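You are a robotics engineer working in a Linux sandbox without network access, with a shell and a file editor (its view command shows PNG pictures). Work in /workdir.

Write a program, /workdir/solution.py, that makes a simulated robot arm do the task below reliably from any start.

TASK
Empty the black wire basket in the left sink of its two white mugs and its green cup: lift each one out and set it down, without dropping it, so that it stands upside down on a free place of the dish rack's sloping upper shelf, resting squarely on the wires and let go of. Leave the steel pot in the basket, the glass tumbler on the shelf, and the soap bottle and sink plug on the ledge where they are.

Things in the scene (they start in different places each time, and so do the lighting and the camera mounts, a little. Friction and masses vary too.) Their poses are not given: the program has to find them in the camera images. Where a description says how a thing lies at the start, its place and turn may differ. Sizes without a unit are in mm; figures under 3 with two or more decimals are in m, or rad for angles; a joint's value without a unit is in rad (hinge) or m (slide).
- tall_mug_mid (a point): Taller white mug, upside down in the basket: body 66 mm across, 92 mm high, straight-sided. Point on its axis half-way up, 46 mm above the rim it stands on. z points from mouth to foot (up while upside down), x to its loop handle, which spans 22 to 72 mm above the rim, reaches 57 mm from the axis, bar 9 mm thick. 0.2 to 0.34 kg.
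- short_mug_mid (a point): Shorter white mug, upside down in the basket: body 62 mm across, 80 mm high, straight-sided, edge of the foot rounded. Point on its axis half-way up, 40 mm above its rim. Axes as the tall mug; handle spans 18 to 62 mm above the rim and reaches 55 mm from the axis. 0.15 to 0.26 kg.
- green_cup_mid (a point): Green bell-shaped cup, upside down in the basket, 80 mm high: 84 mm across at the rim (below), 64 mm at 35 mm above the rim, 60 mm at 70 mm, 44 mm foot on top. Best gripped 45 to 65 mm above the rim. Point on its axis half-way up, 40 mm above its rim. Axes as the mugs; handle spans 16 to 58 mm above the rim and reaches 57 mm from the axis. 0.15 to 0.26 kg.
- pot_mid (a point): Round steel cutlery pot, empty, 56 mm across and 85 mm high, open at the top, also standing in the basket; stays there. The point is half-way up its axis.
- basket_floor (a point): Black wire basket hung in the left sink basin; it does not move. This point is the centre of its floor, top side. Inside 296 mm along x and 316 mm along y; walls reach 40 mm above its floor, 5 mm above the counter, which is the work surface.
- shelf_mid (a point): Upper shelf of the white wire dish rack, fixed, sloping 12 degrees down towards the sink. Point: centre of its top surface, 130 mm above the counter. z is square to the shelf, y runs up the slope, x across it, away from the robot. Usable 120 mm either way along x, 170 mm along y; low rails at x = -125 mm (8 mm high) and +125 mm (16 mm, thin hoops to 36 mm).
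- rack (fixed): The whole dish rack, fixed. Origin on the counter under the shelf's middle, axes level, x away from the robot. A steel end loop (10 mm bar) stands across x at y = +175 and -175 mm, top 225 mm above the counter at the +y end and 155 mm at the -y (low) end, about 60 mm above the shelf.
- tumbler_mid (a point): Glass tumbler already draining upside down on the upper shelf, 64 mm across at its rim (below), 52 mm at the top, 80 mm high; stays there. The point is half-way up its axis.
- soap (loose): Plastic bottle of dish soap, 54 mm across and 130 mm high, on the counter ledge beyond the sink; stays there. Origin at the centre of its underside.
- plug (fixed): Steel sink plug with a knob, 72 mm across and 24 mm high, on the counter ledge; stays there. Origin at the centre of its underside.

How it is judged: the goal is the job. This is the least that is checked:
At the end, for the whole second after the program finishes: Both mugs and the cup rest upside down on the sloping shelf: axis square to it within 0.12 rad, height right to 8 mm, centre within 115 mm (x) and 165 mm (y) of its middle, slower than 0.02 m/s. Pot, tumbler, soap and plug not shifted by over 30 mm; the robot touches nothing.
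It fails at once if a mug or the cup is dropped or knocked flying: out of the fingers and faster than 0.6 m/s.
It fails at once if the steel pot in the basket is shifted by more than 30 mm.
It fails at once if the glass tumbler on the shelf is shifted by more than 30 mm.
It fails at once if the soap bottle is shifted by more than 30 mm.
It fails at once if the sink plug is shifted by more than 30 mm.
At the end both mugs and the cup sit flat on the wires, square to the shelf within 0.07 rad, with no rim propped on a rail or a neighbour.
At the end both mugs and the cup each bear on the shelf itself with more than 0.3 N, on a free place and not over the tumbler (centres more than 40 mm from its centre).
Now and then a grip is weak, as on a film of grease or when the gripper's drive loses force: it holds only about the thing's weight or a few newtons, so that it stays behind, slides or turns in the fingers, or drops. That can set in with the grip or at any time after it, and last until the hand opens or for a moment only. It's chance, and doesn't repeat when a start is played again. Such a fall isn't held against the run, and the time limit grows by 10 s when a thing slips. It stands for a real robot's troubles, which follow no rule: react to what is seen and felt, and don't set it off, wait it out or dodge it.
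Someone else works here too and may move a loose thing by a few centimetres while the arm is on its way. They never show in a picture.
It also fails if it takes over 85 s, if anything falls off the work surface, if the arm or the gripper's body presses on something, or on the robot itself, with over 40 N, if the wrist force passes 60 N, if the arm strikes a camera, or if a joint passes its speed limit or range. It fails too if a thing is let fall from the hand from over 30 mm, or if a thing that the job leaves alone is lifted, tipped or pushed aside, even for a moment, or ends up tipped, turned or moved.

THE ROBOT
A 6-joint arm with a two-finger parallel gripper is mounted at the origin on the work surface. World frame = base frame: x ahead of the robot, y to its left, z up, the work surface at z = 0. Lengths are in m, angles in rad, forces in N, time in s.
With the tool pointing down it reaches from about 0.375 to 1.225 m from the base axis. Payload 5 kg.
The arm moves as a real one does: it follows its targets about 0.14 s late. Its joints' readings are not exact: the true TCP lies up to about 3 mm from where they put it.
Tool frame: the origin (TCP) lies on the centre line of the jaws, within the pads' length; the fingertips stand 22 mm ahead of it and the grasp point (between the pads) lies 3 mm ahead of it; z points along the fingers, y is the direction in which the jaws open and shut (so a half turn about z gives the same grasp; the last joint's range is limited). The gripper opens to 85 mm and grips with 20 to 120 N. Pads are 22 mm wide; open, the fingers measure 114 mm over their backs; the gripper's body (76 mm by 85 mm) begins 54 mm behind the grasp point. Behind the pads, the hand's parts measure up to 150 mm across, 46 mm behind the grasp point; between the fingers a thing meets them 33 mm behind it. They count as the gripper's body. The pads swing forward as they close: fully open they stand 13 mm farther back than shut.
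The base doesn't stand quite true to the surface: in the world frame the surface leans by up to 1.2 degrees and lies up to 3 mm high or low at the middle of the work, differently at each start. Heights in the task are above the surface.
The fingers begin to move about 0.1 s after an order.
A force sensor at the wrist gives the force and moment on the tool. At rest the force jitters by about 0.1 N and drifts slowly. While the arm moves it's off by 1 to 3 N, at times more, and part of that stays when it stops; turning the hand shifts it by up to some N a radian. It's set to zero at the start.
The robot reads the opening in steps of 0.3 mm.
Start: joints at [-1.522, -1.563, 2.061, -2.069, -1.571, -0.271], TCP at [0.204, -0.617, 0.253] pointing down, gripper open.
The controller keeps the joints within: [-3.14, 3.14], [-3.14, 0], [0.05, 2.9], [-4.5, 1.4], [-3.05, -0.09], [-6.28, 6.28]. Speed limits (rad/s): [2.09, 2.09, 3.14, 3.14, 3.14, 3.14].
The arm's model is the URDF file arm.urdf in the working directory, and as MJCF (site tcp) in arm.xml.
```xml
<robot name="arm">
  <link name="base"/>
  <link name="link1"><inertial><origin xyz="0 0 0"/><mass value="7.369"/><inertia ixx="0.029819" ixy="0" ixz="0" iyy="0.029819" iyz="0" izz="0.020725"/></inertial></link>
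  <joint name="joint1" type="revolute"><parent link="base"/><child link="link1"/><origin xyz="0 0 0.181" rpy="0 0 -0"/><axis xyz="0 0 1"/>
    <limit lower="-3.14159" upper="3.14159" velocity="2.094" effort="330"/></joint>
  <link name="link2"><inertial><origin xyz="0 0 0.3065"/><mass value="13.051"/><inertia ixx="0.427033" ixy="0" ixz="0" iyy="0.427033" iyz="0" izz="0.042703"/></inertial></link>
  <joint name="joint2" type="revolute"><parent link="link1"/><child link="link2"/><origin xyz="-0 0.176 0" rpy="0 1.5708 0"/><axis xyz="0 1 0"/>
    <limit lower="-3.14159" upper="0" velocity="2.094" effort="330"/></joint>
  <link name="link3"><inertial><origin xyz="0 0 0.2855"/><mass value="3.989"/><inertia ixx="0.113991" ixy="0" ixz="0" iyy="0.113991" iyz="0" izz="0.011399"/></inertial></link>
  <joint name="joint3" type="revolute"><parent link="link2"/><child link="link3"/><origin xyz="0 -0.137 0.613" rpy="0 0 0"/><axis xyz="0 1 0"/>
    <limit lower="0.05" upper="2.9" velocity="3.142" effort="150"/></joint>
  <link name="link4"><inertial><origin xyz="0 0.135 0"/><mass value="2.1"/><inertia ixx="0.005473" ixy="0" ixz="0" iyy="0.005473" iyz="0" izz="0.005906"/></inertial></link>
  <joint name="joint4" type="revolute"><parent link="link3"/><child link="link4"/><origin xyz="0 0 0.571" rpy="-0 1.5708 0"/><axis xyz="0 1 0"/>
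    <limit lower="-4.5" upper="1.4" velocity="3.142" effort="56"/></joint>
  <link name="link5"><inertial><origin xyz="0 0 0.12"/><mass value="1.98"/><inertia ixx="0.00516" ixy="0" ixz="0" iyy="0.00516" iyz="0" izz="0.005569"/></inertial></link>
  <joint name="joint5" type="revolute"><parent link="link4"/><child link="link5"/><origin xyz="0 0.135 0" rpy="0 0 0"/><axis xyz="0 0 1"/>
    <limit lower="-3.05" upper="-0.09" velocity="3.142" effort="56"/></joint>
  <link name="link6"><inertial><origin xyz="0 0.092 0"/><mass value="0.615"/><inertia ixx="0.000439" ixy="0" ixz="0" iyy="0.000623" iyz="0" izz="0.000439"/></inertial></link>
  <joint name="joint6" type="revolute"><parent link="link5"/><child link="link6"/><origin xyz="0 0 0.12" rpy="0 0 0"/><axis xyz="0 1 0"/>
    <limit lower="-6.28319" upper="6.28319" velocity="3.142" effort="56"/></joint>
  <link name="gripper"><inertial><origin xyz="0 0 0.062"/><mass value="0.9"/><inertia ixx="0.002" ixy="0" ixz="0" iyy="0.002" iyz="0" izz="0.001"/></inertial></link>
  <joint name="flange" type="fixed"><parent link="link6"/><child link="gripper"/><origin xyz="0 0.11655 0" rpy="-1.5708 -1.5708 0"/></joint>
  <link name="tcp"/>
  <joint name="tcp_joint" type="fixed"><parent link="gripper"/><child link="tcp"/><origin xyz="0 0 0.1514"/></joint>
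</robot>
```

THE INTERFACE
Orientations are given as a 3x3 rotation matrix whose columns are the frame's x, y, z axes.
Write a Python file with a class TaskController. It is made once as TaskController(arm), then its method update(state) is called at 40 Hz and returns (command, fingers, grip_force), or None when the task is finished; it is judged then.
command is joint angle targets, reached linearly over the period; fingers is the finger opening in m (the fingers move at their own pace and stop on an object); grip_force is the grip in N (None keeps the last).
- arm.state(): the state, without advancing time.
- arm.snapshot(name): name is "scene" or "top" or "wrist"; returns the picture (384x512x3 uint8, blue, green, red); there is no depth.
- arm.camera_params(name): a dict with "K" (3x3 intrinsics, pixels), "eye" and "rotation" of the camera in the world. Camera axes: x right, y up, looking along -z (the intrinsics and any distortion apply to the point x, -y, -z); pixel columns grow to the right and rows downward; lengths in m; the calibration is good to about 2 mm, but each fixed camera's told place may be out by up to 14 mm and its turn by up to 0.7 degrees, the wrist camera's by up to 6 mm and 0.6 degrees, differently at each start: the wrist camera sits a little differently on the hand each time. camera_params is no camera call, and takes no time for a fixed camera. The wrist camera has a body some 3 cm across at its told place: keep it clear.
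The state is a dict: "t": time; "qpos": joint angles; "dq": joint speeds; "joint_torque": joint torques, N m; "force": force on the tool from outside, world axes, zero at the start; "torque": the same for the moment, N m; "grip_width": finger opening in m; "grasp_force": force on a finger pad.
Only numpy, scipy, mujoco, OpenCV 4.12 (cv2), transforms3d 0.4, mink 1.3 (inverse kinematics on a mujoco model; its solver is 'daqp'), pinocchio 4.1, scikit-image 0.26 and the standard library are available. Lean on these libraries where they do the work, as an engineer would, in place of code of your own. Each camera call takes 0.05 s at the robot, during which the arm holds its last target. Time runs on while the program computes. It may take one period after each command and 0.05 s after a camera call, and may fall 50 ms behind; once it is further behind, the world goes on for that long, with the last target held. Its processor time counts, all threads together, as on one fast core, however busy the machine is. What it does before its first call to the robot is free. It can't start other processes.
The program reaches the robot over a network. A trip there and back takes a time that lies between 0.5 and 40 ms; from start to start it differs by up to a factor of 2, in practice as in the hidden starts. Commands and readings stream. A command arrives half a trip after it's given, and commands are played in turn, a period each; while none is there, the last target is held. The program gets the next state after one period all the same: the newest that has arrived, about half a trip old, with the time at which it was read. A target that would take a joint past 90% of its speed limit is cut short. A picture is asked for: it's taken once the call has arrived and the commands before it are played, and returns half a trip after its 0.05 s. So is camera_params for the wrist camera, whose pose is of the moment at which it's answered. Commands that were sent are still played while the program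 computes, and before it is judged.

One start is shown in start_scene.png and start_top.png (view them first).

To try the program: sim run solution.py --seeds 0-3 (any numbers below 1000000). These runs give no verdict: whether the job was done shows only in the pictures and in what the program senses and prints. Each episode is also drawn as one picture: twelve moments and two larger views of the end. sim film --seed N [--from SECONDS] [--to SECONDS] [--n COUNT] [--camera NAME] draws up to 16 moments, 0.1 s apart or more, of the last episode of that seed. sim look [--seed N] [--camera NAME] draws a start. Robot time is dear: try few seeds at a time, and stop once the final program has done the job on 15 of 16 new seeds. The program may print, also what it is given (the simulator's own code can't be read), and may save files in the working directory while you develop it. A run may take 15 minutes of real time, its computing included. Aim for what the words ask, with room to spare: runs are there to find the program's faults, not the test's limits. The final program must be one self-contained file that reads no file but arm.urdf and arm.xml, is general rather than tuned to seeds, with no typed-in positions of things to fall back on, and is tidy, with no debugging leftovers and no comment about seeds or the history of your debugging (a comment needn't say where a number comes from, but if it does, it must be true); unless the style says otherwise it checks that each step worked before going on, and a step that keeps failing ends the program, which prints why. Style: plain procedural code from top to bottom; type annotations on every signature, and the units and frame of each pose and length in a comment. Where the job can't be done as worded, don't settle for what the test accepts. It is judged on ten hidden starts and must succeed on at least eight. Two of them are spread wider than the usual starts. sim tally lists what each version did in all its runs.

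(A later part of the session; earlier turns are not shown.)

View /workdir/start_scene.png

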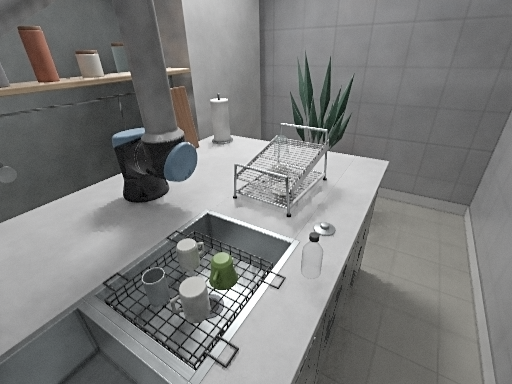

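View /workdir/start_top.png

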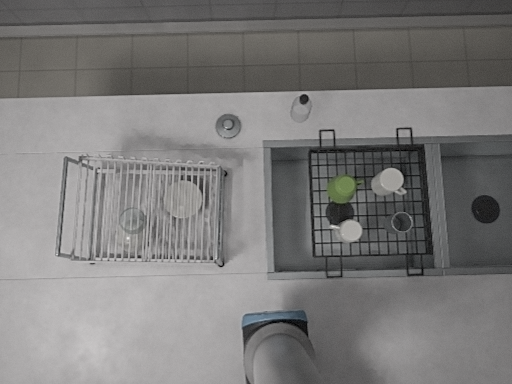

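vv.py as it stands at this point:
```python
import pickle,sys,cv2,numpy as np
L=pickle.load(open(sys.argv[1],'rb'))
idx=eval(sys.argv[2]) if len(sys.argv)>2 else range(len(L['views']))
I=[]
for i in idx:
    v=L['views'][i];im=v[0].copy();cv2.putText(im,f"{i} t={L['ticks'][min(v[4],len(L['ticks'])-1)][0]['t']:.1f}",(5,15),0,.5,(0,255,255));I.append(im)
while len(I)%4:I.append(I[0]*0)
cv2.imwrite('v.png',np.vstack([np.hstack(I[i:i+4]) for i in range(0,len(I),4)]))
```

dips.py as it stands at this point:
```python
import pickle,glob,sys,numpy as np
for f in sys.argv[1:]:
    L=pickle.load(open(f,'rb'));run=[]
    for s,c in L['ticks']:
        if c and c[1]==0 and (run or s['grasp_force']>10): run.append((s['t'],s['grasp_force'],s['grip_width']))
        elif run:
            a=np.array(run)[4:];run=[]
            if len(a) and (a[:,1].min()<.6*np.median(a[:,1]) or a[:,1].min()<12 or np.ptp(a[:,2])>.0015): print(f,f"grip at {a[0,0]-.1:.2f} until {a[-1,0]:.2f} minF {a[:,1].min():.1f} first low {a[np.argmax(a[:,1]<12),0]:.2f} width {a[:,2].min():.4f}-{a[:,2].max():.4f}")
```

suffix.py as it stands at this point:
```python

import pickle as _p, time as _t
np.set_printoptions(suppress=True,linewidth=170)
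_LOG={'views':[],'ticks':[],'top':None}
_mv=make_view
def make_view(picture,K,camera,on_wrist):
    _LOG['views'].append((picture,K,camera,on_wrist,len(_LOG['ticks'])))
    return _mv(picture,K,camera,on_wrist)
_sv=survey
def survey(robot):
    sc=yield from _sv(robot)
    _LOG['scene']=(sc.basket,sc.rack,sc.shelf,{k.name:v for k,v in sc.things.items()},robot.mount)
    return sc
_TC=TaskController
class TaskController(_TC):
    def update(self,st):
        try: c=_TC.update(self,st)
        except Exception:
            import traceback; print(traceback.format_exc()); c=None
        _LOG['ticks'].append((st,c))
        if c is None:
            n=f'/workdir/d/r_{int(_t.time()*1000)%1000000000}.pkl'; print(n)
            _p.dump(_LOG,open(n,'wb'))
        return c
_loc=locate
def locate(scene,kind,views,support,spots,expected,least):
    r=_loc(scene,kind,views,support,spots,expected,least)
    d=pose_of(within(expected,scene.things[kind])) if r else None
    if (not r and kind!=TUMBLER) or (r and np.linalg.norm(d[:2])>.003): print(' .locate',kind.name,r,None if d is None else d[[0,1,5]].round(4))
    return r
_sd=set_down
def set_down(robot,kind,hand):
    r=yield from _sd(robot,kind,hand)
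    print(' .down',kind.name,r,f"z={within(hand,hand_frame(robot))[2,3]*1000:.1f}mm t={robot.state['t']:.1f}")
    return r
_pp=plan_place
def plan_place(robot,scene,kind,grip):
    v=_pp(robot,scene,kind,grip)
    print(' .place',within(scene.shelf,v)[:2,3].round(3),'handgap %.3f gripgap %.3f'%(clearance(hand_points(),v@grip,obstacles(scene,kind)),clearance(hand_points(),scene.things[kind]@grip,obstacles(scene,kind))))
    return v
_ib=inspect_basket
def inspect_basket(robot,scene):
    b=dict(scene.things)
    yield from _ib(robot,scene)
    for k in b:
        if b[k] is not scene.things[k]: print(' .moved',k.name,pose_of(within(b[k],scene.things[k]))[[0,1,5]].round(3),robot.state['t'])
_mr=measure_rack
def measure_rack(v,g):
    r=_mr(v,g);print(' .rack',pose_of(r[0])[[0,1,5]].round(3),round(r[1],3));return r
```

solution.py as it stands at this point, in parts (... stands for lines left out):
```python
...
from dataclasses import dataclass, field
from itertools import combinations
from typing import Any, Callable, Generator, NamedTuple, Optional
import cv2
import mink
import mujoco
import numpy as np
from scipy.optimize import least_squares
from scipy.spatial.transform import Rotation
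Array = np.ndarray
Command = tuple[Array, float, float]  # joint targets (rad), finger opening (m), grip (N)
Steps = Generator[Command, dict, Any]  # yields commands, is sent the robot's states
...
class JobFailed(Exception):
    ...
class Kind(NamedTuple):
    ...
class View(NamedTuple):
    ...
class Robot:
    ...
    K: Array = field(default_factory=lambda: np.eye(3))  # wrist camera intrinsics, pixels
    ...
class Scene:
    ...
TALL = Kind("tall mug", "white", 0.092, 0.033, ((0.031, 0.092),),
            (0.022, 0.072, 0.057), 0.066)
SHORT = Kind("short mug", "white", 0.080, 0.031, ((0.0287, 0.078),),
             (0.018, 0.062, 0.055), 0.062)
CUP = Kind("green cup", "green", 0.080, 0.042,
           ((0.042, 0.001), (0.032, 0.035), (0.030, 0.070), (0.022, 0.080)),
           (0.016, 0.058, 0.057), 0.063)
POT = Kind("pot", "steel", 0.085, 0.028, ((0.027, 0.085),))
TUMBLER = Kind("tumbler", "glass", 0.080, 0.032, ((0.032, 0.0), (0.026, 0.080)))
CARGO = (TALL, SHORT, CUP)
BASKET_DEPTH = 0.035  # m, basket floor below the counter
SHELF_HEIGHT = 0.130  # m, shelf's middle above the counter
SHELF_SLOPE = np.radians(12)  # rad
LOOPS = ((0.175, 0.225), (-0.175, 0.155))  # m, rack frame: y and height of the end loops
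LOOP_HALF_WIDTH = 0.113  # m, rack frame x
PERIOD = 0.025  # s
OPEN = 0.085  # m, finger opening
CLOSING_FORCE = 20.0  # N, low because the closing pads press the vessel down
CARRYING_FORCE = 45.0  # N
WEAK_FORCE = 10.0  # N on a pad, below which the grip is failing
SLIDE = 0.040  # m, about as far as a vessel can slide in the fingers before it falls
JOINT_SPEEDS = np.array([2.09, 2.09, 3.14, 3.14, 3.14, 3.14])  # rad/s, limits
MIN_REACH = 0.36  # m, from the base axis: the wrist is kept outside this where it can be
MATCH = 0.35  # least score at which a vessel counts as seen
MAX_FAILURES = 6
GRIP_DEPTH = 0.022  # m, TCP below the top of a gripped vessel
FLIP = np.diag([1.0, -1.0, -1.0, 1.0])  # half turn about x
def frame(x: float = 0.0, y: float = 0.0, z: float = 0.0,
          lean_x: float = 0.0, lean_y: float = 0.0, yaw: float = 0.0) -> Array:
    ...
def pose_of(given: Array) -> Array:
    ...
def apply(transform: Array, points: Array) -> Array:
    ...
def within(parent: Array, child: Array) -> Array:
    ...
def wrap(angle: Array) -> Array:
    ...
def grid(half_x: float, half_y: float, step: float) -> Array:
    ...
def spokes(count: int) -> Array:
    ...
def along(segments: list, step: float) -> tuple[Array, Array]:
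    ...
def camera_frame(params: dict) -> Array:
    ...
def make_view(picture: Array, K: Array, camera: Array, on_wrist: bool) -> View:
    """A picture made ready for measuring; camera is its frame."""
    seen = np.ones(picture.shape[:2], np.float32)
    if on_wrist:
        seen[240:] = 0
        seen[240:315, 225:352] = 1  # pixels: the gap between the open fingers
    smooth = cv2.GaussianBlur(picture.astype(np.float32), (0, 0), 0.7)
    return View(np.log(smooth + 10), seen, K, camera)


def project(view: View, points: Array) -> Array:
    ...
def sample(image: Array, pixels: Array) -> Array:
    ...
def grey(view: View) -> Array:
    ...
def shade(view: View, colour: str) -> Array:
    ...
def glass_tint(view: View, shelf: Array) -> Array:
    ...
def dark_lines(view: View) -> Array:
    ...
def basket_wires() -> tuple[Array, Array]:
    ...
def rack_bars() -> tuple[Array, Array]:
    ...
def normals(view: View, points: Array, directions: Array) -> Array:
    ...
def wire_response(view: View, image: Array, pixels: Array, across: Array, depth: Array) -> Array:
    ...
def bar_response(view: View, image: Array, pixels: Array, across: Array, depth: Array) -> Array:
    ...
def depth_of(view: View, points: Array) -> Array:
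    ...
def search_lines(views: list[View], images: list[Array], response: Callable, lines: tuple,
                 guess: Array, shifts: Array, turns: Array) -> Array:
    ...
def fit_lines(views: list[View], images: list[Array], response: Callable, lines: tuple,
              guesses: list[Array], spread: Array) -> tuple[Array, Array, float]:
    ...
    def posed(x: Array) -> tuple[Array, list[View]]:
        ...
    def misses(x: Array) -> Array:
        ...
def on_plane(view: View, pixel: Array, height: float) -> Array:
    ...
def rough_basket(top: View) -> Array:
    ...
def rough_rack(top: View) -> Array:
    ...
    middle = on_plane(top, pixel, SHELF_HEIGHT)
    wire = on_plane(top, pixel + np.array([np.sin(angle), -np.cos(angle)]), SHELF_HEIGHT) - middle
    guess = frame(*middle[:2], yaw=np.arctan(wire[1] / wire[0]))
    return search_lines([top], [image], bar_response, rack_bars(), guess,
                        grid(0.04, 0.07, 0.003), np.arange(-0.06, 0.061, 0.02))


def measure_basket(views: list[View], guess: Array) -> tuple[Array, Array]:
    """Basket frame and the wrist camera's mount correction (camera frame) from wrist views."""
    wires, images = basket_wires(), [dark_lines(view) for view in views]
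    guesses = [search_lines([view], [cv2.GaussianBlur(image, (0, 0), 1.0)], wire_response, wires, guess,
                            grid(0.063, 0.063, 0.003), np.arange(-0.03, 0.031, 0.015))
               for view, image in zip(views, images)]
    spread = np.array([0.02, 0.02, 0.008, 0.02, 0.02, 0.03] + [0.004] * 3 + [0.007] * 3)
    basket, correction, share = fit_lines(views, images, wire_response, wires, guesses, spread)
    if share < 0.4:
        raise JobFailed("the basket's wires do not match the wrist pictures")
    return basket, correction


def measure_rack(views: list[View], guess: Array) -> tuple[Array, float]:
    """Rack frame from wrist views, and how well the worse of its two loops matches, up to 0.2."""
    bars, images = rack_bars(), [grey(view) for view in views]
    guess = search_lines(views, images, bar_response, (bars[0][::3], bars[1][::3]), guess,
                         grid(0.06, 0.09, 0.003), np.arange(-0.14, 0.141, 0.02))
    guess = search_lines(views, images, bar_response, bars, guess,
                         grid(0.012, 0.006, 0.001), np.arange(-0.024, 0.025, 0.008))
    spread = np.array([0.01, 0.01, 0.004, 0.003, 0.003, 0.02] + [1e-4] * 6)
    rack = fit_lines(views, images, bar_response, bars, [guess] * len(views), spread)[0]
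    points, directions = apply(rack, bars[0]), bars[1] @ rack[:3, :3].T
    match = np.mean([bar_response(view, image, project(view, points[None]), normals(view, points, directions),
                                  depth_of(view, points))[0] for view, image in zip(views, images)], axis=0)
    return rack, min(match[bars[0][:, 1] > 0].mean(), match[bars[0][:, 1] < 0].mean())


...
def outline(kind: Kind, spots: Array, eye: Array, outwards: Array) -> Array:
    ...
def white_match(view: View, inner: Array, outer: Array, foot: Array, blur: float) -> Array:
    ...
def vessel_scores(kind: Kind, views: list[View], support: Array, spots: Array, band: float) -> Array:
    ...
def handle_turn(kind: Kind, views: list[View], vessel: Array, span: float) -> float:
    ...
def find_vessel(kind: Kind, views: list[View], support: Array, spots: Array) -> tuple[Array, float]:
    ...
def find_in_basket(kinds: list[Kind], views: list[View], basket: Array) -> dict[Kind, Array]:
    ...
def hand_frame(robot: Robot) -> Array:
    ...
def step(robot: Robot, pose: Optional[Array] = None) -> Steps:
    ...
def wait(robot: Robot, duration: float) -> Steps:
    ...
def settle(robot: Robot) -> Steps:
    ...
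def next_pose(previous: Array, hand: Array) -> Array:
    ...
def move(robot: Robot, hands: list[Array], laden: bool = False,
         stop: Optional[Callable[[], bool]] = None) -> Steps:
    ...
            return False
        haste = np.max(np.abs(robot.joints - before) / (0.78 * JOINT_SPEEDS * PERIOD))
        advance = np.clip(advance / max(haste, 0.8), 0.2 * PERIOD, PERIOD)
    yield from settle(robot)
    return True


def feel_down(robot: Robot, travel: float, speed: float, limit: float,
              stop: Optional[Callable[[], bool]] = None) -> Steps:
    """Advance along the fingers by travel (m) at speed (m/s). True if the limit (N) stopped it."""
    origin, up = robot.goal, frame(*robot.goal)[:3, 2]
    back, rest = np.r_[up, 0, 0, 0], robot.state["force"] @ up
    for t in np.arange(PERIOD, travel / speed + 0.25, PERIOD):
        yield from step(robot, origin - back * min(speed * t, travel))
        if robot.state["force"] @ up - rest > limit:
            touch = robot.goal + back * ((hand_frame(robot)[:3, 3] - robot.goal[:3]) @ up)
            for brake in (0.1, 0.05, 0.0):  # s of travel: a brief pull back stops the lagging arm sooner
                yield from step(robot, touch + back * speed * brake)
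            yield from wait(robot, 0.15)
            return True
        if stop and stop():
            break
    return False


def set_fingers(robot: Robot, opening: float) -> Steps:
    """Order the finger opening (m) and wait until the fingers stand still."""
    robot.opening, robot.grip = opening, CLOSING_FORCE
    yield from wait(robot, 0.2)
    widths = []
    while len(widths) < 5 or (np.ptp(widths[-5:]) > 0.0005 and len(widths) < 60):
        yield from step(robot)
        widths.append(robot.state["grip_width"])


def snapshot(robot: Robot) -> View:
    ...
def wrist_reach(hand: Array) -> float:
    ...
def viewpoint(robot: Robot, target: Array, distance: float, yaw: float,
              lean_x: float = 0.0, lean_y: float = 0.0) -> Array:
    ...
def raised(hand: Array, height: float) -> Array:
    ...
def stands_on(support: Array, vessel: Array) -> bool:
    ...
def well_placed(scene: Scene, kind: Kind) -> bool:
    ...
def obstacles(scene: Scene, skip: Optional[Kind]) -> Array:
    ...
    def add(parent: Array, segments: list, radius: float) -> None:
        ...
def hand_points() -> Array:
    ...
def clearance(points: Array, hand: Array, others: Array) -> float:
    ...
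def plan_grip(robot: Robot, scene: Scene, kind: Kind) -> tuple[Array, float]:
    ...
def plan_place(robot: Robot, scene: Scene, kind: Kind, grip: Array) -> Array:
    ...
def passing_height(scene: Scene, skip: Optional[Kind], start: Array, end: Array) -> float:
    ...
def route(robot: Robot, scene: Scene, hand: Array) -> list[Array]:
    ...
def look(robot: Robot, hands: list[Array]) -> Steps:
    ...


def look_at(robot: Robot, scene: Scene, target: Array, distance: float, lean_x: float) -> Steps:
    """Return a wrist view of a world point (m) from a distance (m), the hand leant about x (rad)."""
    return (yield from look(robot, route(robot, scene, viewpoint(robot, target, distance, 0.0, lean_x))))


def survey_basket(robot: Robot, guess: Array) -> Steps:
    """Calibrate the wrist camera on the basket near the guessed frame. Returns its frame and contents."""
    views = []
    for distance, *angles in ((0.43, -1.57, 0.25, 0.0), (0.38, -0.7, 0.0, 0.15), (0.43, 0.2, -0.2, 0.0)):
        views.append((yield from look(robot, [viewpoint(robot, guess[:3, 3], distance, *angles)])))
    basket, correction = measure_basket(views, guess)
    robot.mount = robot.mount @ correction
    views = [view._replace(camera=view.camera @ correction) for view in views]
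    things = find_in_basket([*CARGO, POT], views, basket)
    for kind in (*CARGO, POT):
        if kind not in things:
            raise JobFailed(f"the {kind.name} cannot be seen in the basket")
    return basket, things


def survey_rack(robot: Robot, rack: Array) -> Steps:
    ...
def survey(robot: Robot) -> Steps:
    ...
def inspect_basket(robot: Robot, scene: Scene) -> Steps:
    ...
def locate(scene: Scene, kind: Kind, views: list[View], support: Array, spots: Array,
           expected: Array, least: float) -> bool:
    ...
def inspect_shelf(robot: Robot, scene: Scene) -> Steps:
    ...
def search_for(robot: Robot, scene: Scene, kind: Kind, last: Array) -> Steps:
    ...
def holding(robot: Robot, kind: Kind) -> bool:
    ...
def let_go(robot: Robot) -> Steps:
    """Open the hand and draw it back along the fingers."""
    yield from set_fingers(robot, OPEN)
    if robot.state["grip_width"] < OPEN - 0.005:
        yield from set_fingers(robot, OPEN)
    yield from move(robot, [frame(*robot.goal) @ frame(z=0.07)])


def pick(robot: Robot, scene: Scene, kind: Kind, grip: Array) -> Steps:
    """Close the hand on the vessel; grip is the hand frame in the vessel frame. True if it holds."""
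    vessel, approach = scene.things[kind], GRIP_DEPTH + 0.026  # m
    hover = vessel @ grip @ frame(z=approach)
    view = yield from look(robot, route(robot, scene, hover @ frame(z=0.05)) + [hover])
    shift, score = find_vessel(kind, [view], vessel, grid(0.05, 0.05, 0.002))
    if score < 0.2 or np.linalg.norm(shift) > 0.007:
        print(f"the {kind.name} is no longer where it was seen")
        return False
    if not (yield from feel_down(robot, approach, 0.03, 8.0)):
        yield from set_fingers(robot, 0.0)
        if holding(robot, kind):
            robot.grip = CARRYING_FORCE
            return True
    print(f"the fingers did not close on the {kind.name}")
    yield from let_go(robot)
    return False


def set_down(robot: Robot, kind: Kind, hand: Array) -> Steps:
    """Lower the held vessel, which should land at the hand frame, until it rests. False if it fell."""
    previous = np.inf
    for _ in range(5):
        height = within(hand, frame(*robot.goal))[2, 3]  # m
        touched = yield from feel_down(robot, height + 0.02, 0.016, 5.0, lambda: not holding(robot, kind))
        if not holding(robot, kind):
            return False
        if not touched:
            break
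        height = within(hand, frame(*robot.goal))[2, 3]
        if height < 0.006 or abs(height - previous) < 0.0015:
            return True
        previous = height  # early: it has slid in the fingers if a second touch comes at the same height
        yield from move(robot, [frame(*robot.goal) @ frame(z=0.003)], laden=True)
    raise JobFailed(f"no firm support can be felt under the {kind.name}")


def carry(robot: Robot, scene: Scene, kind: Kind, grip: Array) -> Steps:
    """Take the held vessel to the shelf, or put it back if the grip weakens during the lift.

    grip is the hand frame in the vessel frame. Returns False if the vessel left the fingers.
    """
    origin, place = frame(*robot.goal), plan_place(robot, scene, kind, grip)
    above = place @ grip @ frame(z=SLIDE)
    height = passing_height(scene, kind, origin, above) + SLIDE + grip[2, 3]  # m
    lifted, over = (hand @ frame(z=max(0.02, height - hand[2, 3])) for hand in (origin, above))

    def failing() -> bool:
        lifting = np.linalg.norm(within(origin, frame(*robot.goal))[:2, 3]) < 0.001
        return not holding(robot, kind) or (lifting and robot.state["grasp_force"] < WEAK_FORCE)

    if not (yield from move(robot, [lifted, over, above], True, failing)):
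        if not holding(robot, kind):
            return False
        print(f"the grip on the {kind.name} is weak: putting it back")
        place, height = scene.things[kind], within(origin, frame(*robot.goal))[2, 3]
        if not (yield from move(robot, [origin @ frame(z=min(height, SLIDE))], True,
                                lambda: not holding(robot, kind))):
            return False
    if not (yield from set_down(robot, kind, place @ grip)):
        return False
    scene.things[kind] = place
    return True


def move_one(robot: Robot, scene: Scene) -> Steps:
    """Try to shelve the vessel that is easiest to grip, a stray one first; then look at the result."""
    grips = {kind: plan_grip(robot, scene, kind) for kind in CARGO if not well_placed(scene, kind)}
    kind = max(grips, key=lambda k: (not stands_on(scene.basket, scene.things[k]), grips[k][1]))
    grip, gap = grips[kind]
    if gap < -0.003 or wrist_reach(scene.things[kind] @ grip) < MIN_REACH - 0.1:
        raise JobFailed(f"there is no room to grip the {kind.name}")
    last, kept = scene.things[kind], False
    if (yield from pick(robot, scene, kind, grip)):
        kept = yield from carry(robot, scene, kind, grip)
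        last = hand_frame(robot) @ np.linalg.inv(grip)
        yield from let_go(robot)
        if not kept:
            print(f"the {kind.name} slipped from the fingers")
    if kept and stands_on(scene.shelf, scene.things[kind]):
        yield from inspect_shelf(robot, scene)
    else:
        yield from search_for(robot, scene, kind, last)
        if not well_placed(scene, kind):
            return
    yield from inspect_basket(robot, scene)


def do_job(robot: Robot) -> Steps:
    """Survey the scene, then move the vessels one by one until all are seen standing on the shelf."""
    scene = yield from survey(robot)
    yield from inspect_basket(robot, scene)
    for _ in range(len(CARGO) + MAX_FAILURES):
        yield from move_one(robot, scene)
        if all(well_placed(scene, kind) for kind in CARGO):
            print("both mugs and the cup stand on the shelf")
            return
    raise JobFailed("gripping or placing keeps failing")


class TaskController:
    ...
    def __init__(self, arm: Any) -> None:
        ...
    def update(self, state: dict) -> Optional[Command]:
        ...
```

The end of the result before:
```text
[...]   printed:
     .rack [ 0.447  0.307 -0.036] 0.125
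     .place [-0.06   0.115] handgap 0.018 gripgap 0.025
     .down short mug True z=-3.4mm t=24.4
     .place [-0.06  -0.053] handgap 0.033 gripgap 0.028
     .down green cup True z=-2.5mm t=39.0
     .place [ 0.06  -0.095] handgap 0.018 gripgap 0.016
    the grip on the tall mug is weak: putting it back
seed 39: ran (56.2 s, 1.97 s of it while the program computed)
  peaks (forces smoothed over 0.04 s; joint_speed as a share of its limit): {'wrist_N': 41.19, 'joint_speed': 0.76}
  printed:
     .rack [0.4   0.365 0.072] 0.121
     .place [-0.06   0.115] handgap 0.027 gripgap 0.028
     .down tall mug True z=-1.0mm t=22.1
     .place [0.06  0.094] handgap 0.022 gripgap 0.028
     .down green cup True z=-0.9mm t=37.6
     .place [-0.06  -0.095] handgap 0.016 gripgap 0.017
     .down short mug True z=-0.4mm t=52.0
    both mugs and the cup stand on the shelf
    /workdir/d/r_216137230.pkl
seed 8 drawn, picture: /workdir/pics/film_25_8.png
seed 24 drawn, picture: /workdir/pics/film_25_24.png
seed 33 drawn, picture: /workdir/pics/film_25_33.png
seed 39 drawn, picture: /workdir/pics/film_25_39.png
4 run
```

```bash
cd /workdir; sim film --seed 33 --from 48.1 --to 49.7 --n 16 --camera wrist; python vv.py d/r_216029511.pkl; python dips.py d/r_2161*; python - <<'E'
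import pickle
from solution import *
np.set_printoptions(suppress=True,precision=4)
L=pickle.load(open('d/r_216029511.pkl','rb'));V=[make_view(*v[:4]) for v in L['views']]
g=rough_basket(V[0]);print(pose_of(g));b,c=measure_basket(V[1:4],g);print(pose_of(b),pose_of(c))
for v in V[1:4]: print(pose_of(search_lines([v],[cv2.GaussianBlur(dark_lines(v),(0,0),1)],wire_response,basket_wires(),g,grid(.09,.09,.003),np.arange(-.03,.031,.015))))
E
```

View /workdir/v.png

```text
picture: /workdir/pics/part_0_33.png
d/r_216135388.pkl grip at 13.79 until 20.42 minF 19.0 first low 13.89 width 0.0609-0.0622
d/r_216135388.pkl grip at 28.68 until 34.78 minF 20.0 first low 28.78 width 0.0612-0.0620
d/r_216135388.pkl grip at 43.69 until 49.42 minF 21.9 first low 43.79 width 0.0642-0.0647
d/r_216137230.pkl grip at 14.92 until 22.04 minF 19.6 first low 15.02 width 0.0652-0.0661
d/r_216137230.pkl grip at 30.91 until 37.53 minF 19.7 first low 31.01 width 0.0601-0.0609
d/r_216137230.pkl grip at 46.02 until 51.92 minF 19.3 first low 46.12 width 0.0617-0.0625
[ 0.5044 -0.2106 -0.035   0.      0.      0.    ]
[ 0.4951 -0.2009 -0.0427  0.022  -0.005  -0.0029] [ 0.0183  0.0204  0.0132 -0.0174  0.0158  0.0034]
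[ 0.5194 -0.2346 -0.035   0.      0.      0.    ]
[ 0.5224 -0.2286 -0.035   0.      0.      0.    ]
[ 0.5944 -0.1956 -0.035   0.      0.      0.    ]
```

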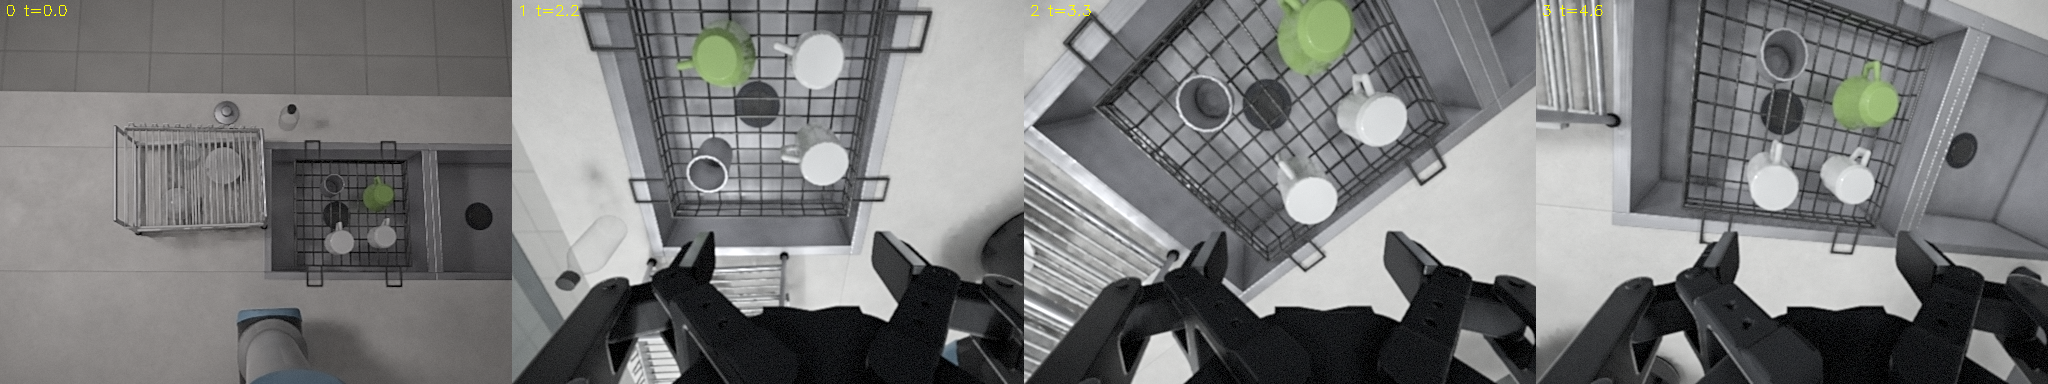

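View /workdir/pics/part_0_33.png

```bash
cd /workdir; python - <<'E'
import pickle,glob
from solution import *
np.set_printoptions(suppress=True,precision=4,linewidth=170)
cfg=mink.Configuration(mujoco.MjModel.from_xml_path('arm.xml'))
for f in sorted(glob.glob('d/r_*'))[-9:]:
    L=pickle.load(open(f,'rb'));v=L['views'][1];cfg.update(L['ticks'][v[4]][0]['qpos']);H=cfg.get_transform_frame_to_world('tcp','site').as_matrix()@FLIP
    m=within(H,v[2]);print(f,m[:3,3],m[:3,2],v[1][:2].ravel())
    if 'scene' in L:
        im=L['views'][4][0].mean(2)<45;im=cv2.morphologyEx(im.astype(np.uint8),cv2.MORPH_OPEN,np.ones((5,5)))
        V=make_view(v[0],v[1],L['scene'][4],True)
        print('   ',project(V,np.array([[.011,.0427,-.009],[.011,-.0427,-.009],[.038,0,.03]])).round(0).ravel(),np.argmax(im[215:,170:230].any(1))+215,np.argmax(im[280:,290])+280)
E
```

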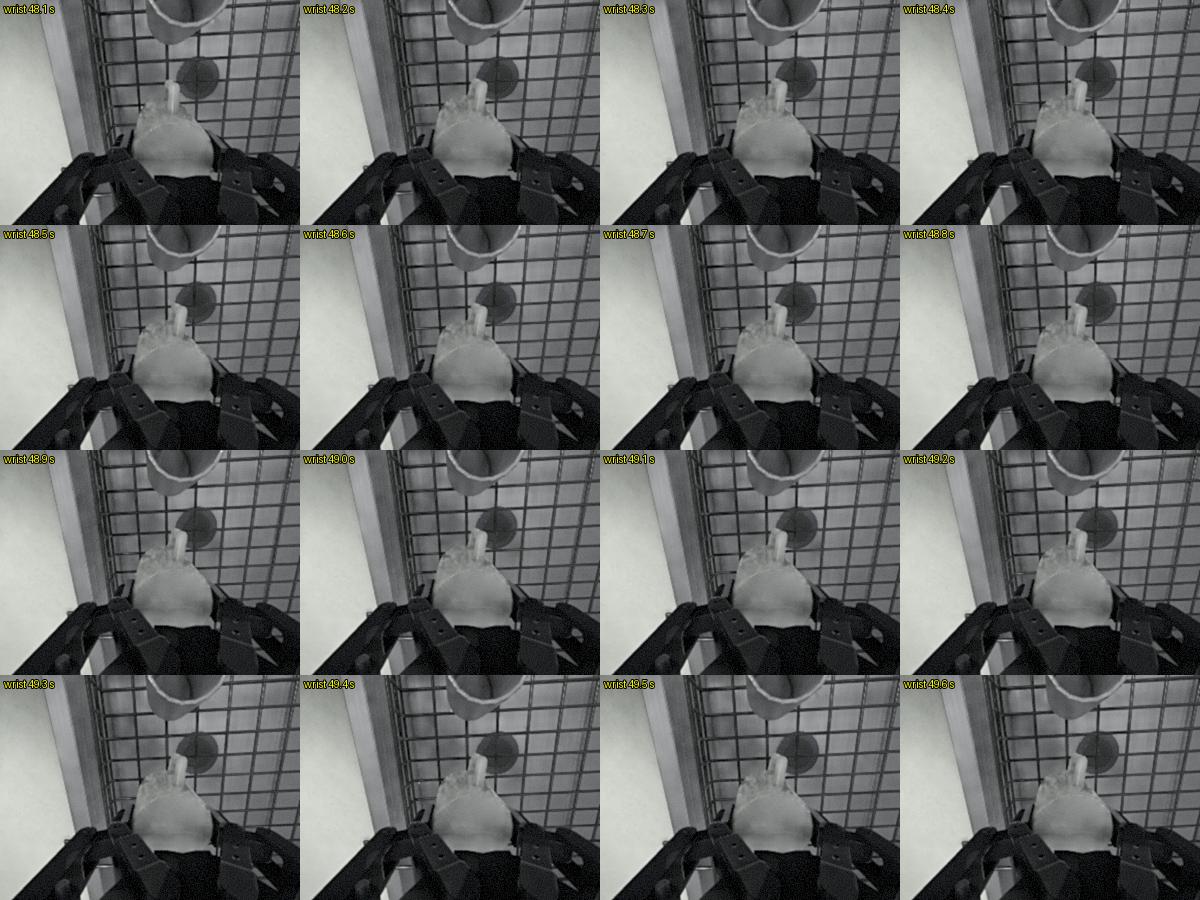

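```text
d/r_215158326.pkl [0.0721 0.0164 0.1204] [-0.2821 -0.0005 -0.9594] [268.0589   0.     258.1585   0.     268.0589 195.6751]
    [214. 234. 374. 234. 311. 211.] 287 328
d/r_215159677.pkl [0.0721 0.0164 0.1204] [-0.2822 -0.0005 -0.9594] [268.0589   0.     258.1585   0.     268.0589 195.6751]
    [217. 242. 373. 242. 310. 223.] 251 330
d/r_215450639.pkl [0.0721 0.0164 0.1204] [-0.2821 -0.0005 -0.9594] [268.0589   0.     258.1585   0.     268.0589 195.6751]
    [207. 230. 366. 231. 299. 207.] 261 337
d/r_215450720.pkl [0.0721 0.0164 0.1204] [-0.2822 -0.0005 -0.9594] [268.0589   0.     258.1585   0.     268.0589 195.6751]
    [218. 234. 377. 234. 315. 212.] 250 330
d/r_215479283.pkl [0.0721 0.0164 0.1204] [-0.2822 -0.0005 -0.9594] [268.0589   0.     258.1585   0.     268.0589 195.6751]
    [212. 240. 367. 239. 304. 221.] 258 336
d/r_215508653.pkl [0.0721 0.0164 0.1204] [-0.2821 -0.0005 -0.9594] [268.0589   0.     258.1585   0.     268.0589 195.6751]
    [212. 227. 372. 226. 308. 201.] 234 307
d/r_216029511.pkl [0.0721 0.0164 0.1204] [-0.2821 -0.0005 -0.9594] [268.0589   0.     258.1585   0.     268.0589 195.6751]
d/r_216135388.pkl [0.0721 0.0164 0.1204] [-0.2822 -0.0005 -0.9594] [268.0589   0.     258.1585   0.     268.0589 195.6751]
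    [209. 238. 369. 239. 303. 217.] 247 331
d/r_216137230.pkl [0.0721 0.0164 0.1204] [-0.2821 -0.0005 -0.9594] [268.0589   0.     258.1585   0.     268.0589 195.6751]
    [215. 232. 373. 232. 311. 208.] 251 316
```

```bash
cd /workdir; cat > peaks.py <<'E'
import pickle,sys,numpy as np
for f in sys.argv[1:]:
    L=pickle.load(open(f,'rb'));t=np.array([s['t'] for s,c in L['ticks']]);F=np.array([np.linalg.norm(s['force']) for s,c in L['ticks']]);out=[]
    while F.max()>10:
        i=F.argmax();out.append((round(float(t[i]),1),int(F[i])));F[np.abs(t-t[i])<1]=0
    print(f,sorted(out))
E
python peaks.py d/r_2161*
python - <<'E'
s=open('solution.py').read()
def rep(a,b):
    global s
    assert s.count(a)==1,a
    s=s.replace(a,b)
def between(a,b,new):
    global s
    i=s.index(a);j=s.index(b,i) if b else len(s)
    s=s[:i]+new+s[j:]
rep('''        seen[240:] = 0
        seen[240:315, 225:352] = 1''','''        seen[230:] = 0
        seen[230:305, 225:352] = 1''')
between('def measure_basket','def measure_rack','''def basket_in_view(view: View, guess: Array, reach: float) -> Array:
    """Basket frame as one view has it, within a reach (m) of the guessed frame."""
    return search_lines([view], [cv2.GaussianBlur(dark_lines(view), (0, 0), 1.0)], wire_response, basket_wires(),
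                        guess, grid(reach, reach, 0.002), np.arange(-0.03, 0.031, 0.015))


def measure_basket(views: list[View], guesses: list[Array]) -> tuple[Array, Array, bool]:
    """Basket frame and the mount correction (camera frame) from wrist views, and whether they are sound."""
    spread = np.array([0.02, 0.02, 0.008, 0.02, 0.02, 0.03] + [0.004] * 3 + [0.007] * 3)  # m, rad
    basket, correction, share = fit_lines(views, [dark_lines(view) for view in views], wire_response,
                                          basket_wires(), guesses, spread)
    return basket, correction, share > 0.45 and np.all(np.abs(pose_of(correction)) < 3.5 * spread[6:])


''')
between('def survey_basket','    robot.mount = robot.mount @ correction','''def survey_basket(robot: Robot, basket: Array) -> Steps:
    """Calibrate the wrist camera on the basket near the guessed frame. Returns its frame and contents."""
    for _ in range(2):
        views, guesses = [], []
        for distance, *angles in ((0.45, -1.57, 0.2, 0.0), (0.40, -0.8, 0.0, 0.15), (0.43, 0.0, -0.15, 0.0)):
            views.append((yield from look(robot, [viewpoint(robot, basket[:3, 3], distance, *angles)])))
            # The first view shows all the hangers; later ones must stay within half a mesh of it.
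            basket = basket_in_view(views[-1], basket, 0.012 if guesses else 0.07)
            guesses.append(basket)
        basket, correction, sound = measure_basket(views, guesses)
        if sound:
            break
    else:
        raise JobFailed("the basket's wires do not match the wrist pictures")
''')
between('def feel_down','def set_fingers','''def feel_down(robot: Robot, stages: list[tuple[float, float]], limit: float,
              stop: Optional[Callable[[], bool]] = None) -> Steps:
    """Advance along the fingers in stages of travel (m) and speed (m/s). True if the limit (N) stopped it."""
    up = frame(*robot.goal)[:3, 2]
    back, rest = np.r_[up, 0, 0, 0], robot.state["force"] @ up
    advances = [travel / count for travel, speed in stages if travel > 0
                for count in [int(np.ceil(travel / speed / PERIOD))] for _ in range(count)]  # m per period
    for advance in advances + [0.0] * 10:
        yield from step(robot, robot.goal - back * advance)
        if robot.state["force"] @ up - rest > limit:
            lead = (hand_frame(robot)[:3, 3] - robot.goal[:3]) @ up  # m
            touch = robot.goal + back * lead
            for brake in (0.6, 0.3, 0.0):  # a brief pull back stops the lagging arm sooner
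                yield from step(robot, touch + back * lead * brake)
            yield from wait(robot, 0.15)
            return True
        if stop and stop():
            break
    return False


''')
rep("feel_down(robot, approach, 0.03, 8.0)","feel_down(robot, [(approach, 0.028)], 8.0)")
between('def set_down','def carry','''def set_down(robot: Robot, kind: Kind, hand: Array, beyond: float) -> Steps:
    """Lower the held vessel until it rests, which it should at the hand frame. False if it fell.

    The hand goes at most beyond (m) further: in a weak grip the vessel gives way and no touch is felt.
    """
    previous = np.inf
    for _ in range(5):
        height = within(hand, frame(*robot.goal))[2, 3]  # m
        stages = [(height - 0.003, 0.016), (min(height, 0.003) + beyond, 0.009)]
        yield from feel_down(robot, stages, 5.0, lambda: not holding(robot, kind))
        if not holding(robot, kind):
            return False
        height = within(hand, frame(*robot.goal))[2, 3]
        if height < 0.006 or abs(height - previous) < 0.0015:
            return True
        previous = height  # early: it has slid in the fingers if a second touch comes at the same height
        yield from move(robot, [frame(*robot.goal) @ frame(z=0.003)], laden=True)
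    raise JobFailed(f"no firm support can be felt under the {kind.name}")


''')
between('''    if not (yield from move(robot, [lifted, over, above], True, failing)):''','def move_one','''    if (yield from move(robot, [lifted, over, above], True, failing)):
        scene.things[kind] = place
        return (yield from set_down(robot, kind, place @ grip, 0.008))
    if not holding(robot, kind):
        return False
    print(f"the grip on the {kind.name} is weak: putting it back")
    height = min(within(origin, frame(*robot.goal))[2, 3], SLIDE)
    if not (yield from move(robot, [origin @ frame(z=height)], True, lambda: not holding(robot, kind))):
        return False
    return (yield from set_down(robot, kind, origin, 0.0))


''')
open('solution.py','w').write(s)
t=open('suffix.py').read().replace("def set_down(robot,kind,hand):\n    r=yield from _sd(robot,kind,hand)","def set_down(robot,kind,hand,b):\n    r=yield from _sd(robot,kind,hand,b)")
t=t.replace("        if c is None:","        if c is None or np.linalg.norm(st['force'])>45:")
t+='''_mb=measure_basket
def measure_basket(v,g):
    r=_mb(v,g);print(' .cal',pose_of(r[1]).round(4),r[2],[within(g[0],x)[:2,3].round(3).tolist() for x in g[1:]]);return r
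'''
open('suffix.py','w').write(t)
E
python - <<'E'
import pickle,glob
from solution import *
np.set_printoptions(suppress=True,precision=4,linewidth=170)
for f in sorted(glob.glob('d/r_*')):
    L=pickle.load(open(f,'rb'));V=[make_view(*v[:4]) for v in L['views'][:4]]
    b=rough_basket(V[0]);G=[]
    for v in V[1:]: b=basket_in_view(v,b,.012 if G else .07);G.append(b)
    b,c,ok=measure_basket(V[1:],G);print(f[-13:],[within(x,y)[:2,3] for x,y in zip(G,G[1:])],pose_of(c),ok,np.abs(b-L['scene'][0]).max().round(4) if 'scene' in L else pose_of(b))
E
```

```text
d/r_216135388.pkl [(13.9, 41), (20.3, 38), (28.8, 30), (34.7, 26), (43.8, 25), (49.3, 36)]
d/r_216137230.pkl [(15.1, 25), (21.9, 41), (31.1, 25), (37.4, 49), (46.2, 30), (51.8, 40)]
214681948.pkl [array([-0.002,  0.   ]), array([ 0.   , -0.002])] [-0.003  -0.0009 -0.0035  0.0008  0.008   0.0025] True 0.0004
214689018.pkl [array([-0.004,  0.   ]), array([-0.004,  0.   ])] [ 0.0021  0.0001 -0.0022  0.0035  0.0057 -0.001 ] True 0.0005
214825853.pkl [array([-0.   ,  0.002]), array([0.002, 0.006])] [-0.0035  0.0056 -0.003  -0.0012  0.0016 -0.0008] True [ 0.5334 -0.1837 -0.0394  0.0182 -0.0023 -0.0091]
214898173.pkl [array([ 0.   , -0.004]), array([ 0.   , -0.002])] [-0.0017 -0.0025 -0.0057 -0.0025 -0.0016 -0.0043] True 0.0002
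214901443.pkl [array([0., 0.]), array([-0.002,  0.002])] [-0.0009  0.0018 -0.0029 -0.001   0.0048  0.0003] True 0.0008
214905903.pkl [array([-0.002, -0.002]), array([0.002, 0.002])] [-0.0028  0.002  -0.003   0.0016  0.0051  0.0013] True 0.0001
214971595.pkl [array([-0.002, -0.002]), array([0.002, 0.   ])] [-0.0028  0.0016 -0.0009  0.0017  0.0048  0.0008] True 0.0001
214992361.pkl [array([-0.002,  0.   ]), array([0.   , 0.002])] [ 0.0002  0.0015 -0.0023  0.0037  0.0021 -0.0008] True 0.0001
215148199.pkl [array([ 0.   , -0.002]), array([ 0.   , -0.002])] [-0.0001 -0.0006 -0.0017 -0.0001 -0.0003 -0.0024] True 0.0002
215153286.pkl [array([-0.004,  0.002]), array([-0.004,  0.   ])] [ 0.001  -0.0013 -0.0042  0.0008  0.008   0.0002] True 0.0005
215158326.pkl [array([ 0.004, -0.002]), array([0.004, 0.   ])] [-0.0029  0.0012 -0.0013 -0.0059 -0.0003 -0.0034] True 0.0003
215159677.pkl [array([-0.002, -0.006]), array([ 0.004, -0.006])] [-0.0033 -0.0034 -0.0052 -0.0007 -0.0035 -0.0031] True 0.0008
215450639.pkl [array([0.004, 0.004]), array([0.   , 0.004])] [ 0.001   0.0019 -0.0023 -0.0106  0.0006 -0.0043] True 0.0009
215450720.pkl [array([ 0.002, -0.004]), array([0.008, 0.   ])] [-0.0047  0.0007 -0.0031 -0.0048 -0.0029 -0.0042] True 0.0006
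215479283.pkl [array([-0.002,  0.   ]), array([0., 0.])] [-0.002  -0.0035 -0.005  -0.0102  0.0072  0.0003] True 0.0007
215508653.pkl [array([0.006, 0.   ]), array([0.002, 0.006])] [-0.0023  0.0053 -0.0012 -0.0057  0.0046 -0.0005] True 0.0007
216029511.pkl [array([0.004, 0.004]), array([-0.002,  0.01 ])] [ 0.0023  0.0048 -0.0021 -0.0053  0.0071  0.0004] True [ 0.515  -0.2281 -0.0383  0.0221 -0.0148 -0.0031]
216135388.pkl [array([ 0.   , -0.002]), array([ 0.   , -0.002])] [-0.0003 -0.0009 -0.0017 -0.0006  0.     -0.002 ] True 0.0004
216137230.pkl [array([ 0.002, -0.002]), array([0.002, 0.002])] [-0.0035  0.0025 -0.0027 -0.0009  0.0023  0.0003] True 0.0001
```

```bash
cd /workdir; python - <<'E'
s=open('solution.py').read()
def rep(a,b):
    global s
    assert s.count(a)==1,a
    s=s.replace(a,b)
def between(a,b,new):
    global s
    i=s.index(a);j=s.index(b,i) if b else len(s)
    s=s[:i]+new+s[j:]
rep('''    for _ in range(2):
        views, guesses = [], []''','''    for reach in (0.012, 0.03):  # m; at first under half a mesh, so that no view locks on the wrong wires
        views, guesses = [], []''')
rep('''            # The first view shows all the hangers; later ones must stay within half a mesh of it.
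            basket = basket_in_view(views[-1], basket, 0.012 if guesses else 0.07)''','''            basket = basket_in_view(views[-1], basket, reach if guesses else 0.07)''')
rep("(height - 0.003, 0.016)","(height - 0.003, 0.015)")
rep('''        yield from set_fingers(robot, 0.0)
''','''        for robot.opening in np.arange(kind.width + 0.012, kind.width - 0.006, -0.06 * PERIOD):
            yield from step(robot)
        yield from set_fingers(robot, 0.0)
''')
rep('''        for robot.opening in np.arange(kind.width + 0.012, kind.width - 0.006, -0.06 * PERIOD):
''','''        for opening in np.arange(kind.width + 0.012, kind.width - 0.006, -0.06 * PERIOD):  # gently
            robot.opening = opening
''')
rep("    yield from wait(robot, 0.2)\n    widths","    yield from wait(robot, 0.15)\n    widths")
rep('''    if robot.state["grip_width"] < OPEN - 0.005:
        yield from set_fingers(robot, OPEN)
    yield from move(robot, [frame(*robot.goal) @ frame(z=0.07)])''','''    if robot.state["grip_width"] < OPEN - 0.005:
        yield from wait(robot, 1.0)
    if robot.state["grip_width"] < OPEN - 0.005:
        raise JobFailed("the fingers do not open")
    yield from move(robot, [frame(*robot.goal) @ frame(z=0.07)])''')
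between('''    if kept and stands_on(scene.shelf''','def do_job','''    if not kept:
        yield from search_for(robot, scene, kind, last)
    elif stands_on(scene.shelf, scene.things[kind]):
        yield from inspect_shelf(robot, scene)
    if well_placed(scene, kind):
        yield from inspect_basket(robot, scene)


''')
open('solution.py','w').write(s)
E
cat > inject2.py <<'E'

# fault injection (test only): per grip, a scripted fault
import os,random
_PLAN=PLANS.pop() if False else random.choice(PLANS)
print('PLAN',_PLAN)
_step=step;_H={'n':0,'f':None,'k':-1}
def step(robot,pose=None):
    if robot.opening==0 and robot.grip==CARRYING_FORCE:
        if _H['n']==0: _H['k']+=1;_H['f']=_PLAN[_H['k']] if _H['k']<len(_PLAN) else None;_H['z']=robot.goal[2]
        _H['n']+=1;f=_H['f']
        go=f and ((f[0]=='lift' and robot.goal[2]-_H['z']>f[1]) or (f[0]=='y' and robot.goal[1]>f[1]) or (f[0]=='n' and _H['n']>f[1]))
        if go: _H['open']=6;_H['f']=None;print('DROP',robot.state['t'],robot.goal.round(3))
    else: _H['n']=0
    keep=robot.opening
    if _H.get('open',0)>0 and keep==0: _H['open']-=1;robot.opening=.073
    yield from _step(robot,pose)
    robot.opening=keep
    f=_H['f']
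    if f and f[0]=='weak' and _H['n']>f[1]: robot.state=dict(robot.state,grasp_force=4.0)
E
mk(){ (cat solution.py; echo "PLANS=[$1]"; cat inject2.py suffix.py) > dev_f.py; sim run dev_f.py --seeds $2 | grep -v '\.cal\|\.rack'; }
mk "[('weak',0),('weak',14),('n',150)]" 24; mk "[('lift',.12),('n',130)]" 33; mk "[('y',-.05)]" 10
```

```text
seed 24: ran (68.01 s, 2.02 s of it while the program computed)
  peaks (forces smoothed over 0.04 s; joint_speed as a share of its limit): {'wrist_N': 23.51, 'joint_speed': 0.74}
  printed:
    PLAN [('weak', 0), ('weak', 14), ('n', 150)]
     .place [-0.06   0.115] handgap 0.019 gripgap 0.027
    the grip on the short mug is weak: putting it back
     .down short mug True z=0.3mm t=14.8
     .place [-0.06   0.115] handgap 0.019 gripgap 0.027
    the grip on the short mug is weak: putting it back
     .down short mug True z=0.3mm t=24.5
     .place [-0.06   0.115] handgap 0.019 gripgap 0.027
    DROP 33.3833 [ 0.518  0.289  0.256  0.232 -0.005 -0.776]
     .down short mug False z=37.3mm t=33.6
    the short mug slipped from the fingers
     .locate short mug True [ 0.0147 -0.0095 -0.1047]
     .place [-0.06  -0.095] handgap 0.019 gripgap 0.046
     .down tall mug True z=-0.3mm t=48.2
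     .place [ 0.06  -0.095] handgap 0.012 gripgap 0.027
     .down green cup True z=-1.0mm t=62.9
    both mugs and the cup stand on the shelf
    /workdir/d/r_216415590.pkl
seed 24 drawn, picture: /workdir/pics/film_26_24.png
1 run
seed 33: ran (31.73 s, 2.52 s of it while the program computed)
  peaks (forces smoothed over 0.04 s; joint_speed as a share of its limit): {'wrist_N': 13.9, 'joint_speed': 0.77}
  printed:
    PLAN [('lift', 0.12), ('n', 130)]
     .place [-0.06   0.115] handgap 0.018 gripgap 0.025
    DROP 18.4667 [ 0.547 -0.18   0.151  0.001  0.012 -0.58 ]
    the short mug slipped from the fingers
     .locate short mug False None
     .locate short mug False None
    giving up: the short mug is not standing upside down anywhere within reach
    /workdir/d/r_216475517.pkl
seed 33 drawn, picture: /workdir/pics/film_27_33.png
1 run
seed 10: ran (29.3 s, 2.38 s of it while the program computed)
  peaks (forces smoothed over 0.04 s; joint_speed as a share of its limit): {'wrist_N': 12.81, 'joint_speed': 0.76}
  printed:
    PLAN [('y', -0.05)]
     .place [-0.06   0.115] handgap 0.030 gripgap 0.027
    DROP 16.7333 [ 0.552 -0.046  0.346  0.07   0.008  1.033]
    the tall mug slipped from the fingers
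     .locate tall mug False None
     .locate tall mug False None
    giving up: the tall mug is not standing upside down anywhere within reach
    /workdir/d/r_216531340.pkl
seed 10 drawn, picture: /workdir/pics/film_28_10.png
1 run
```

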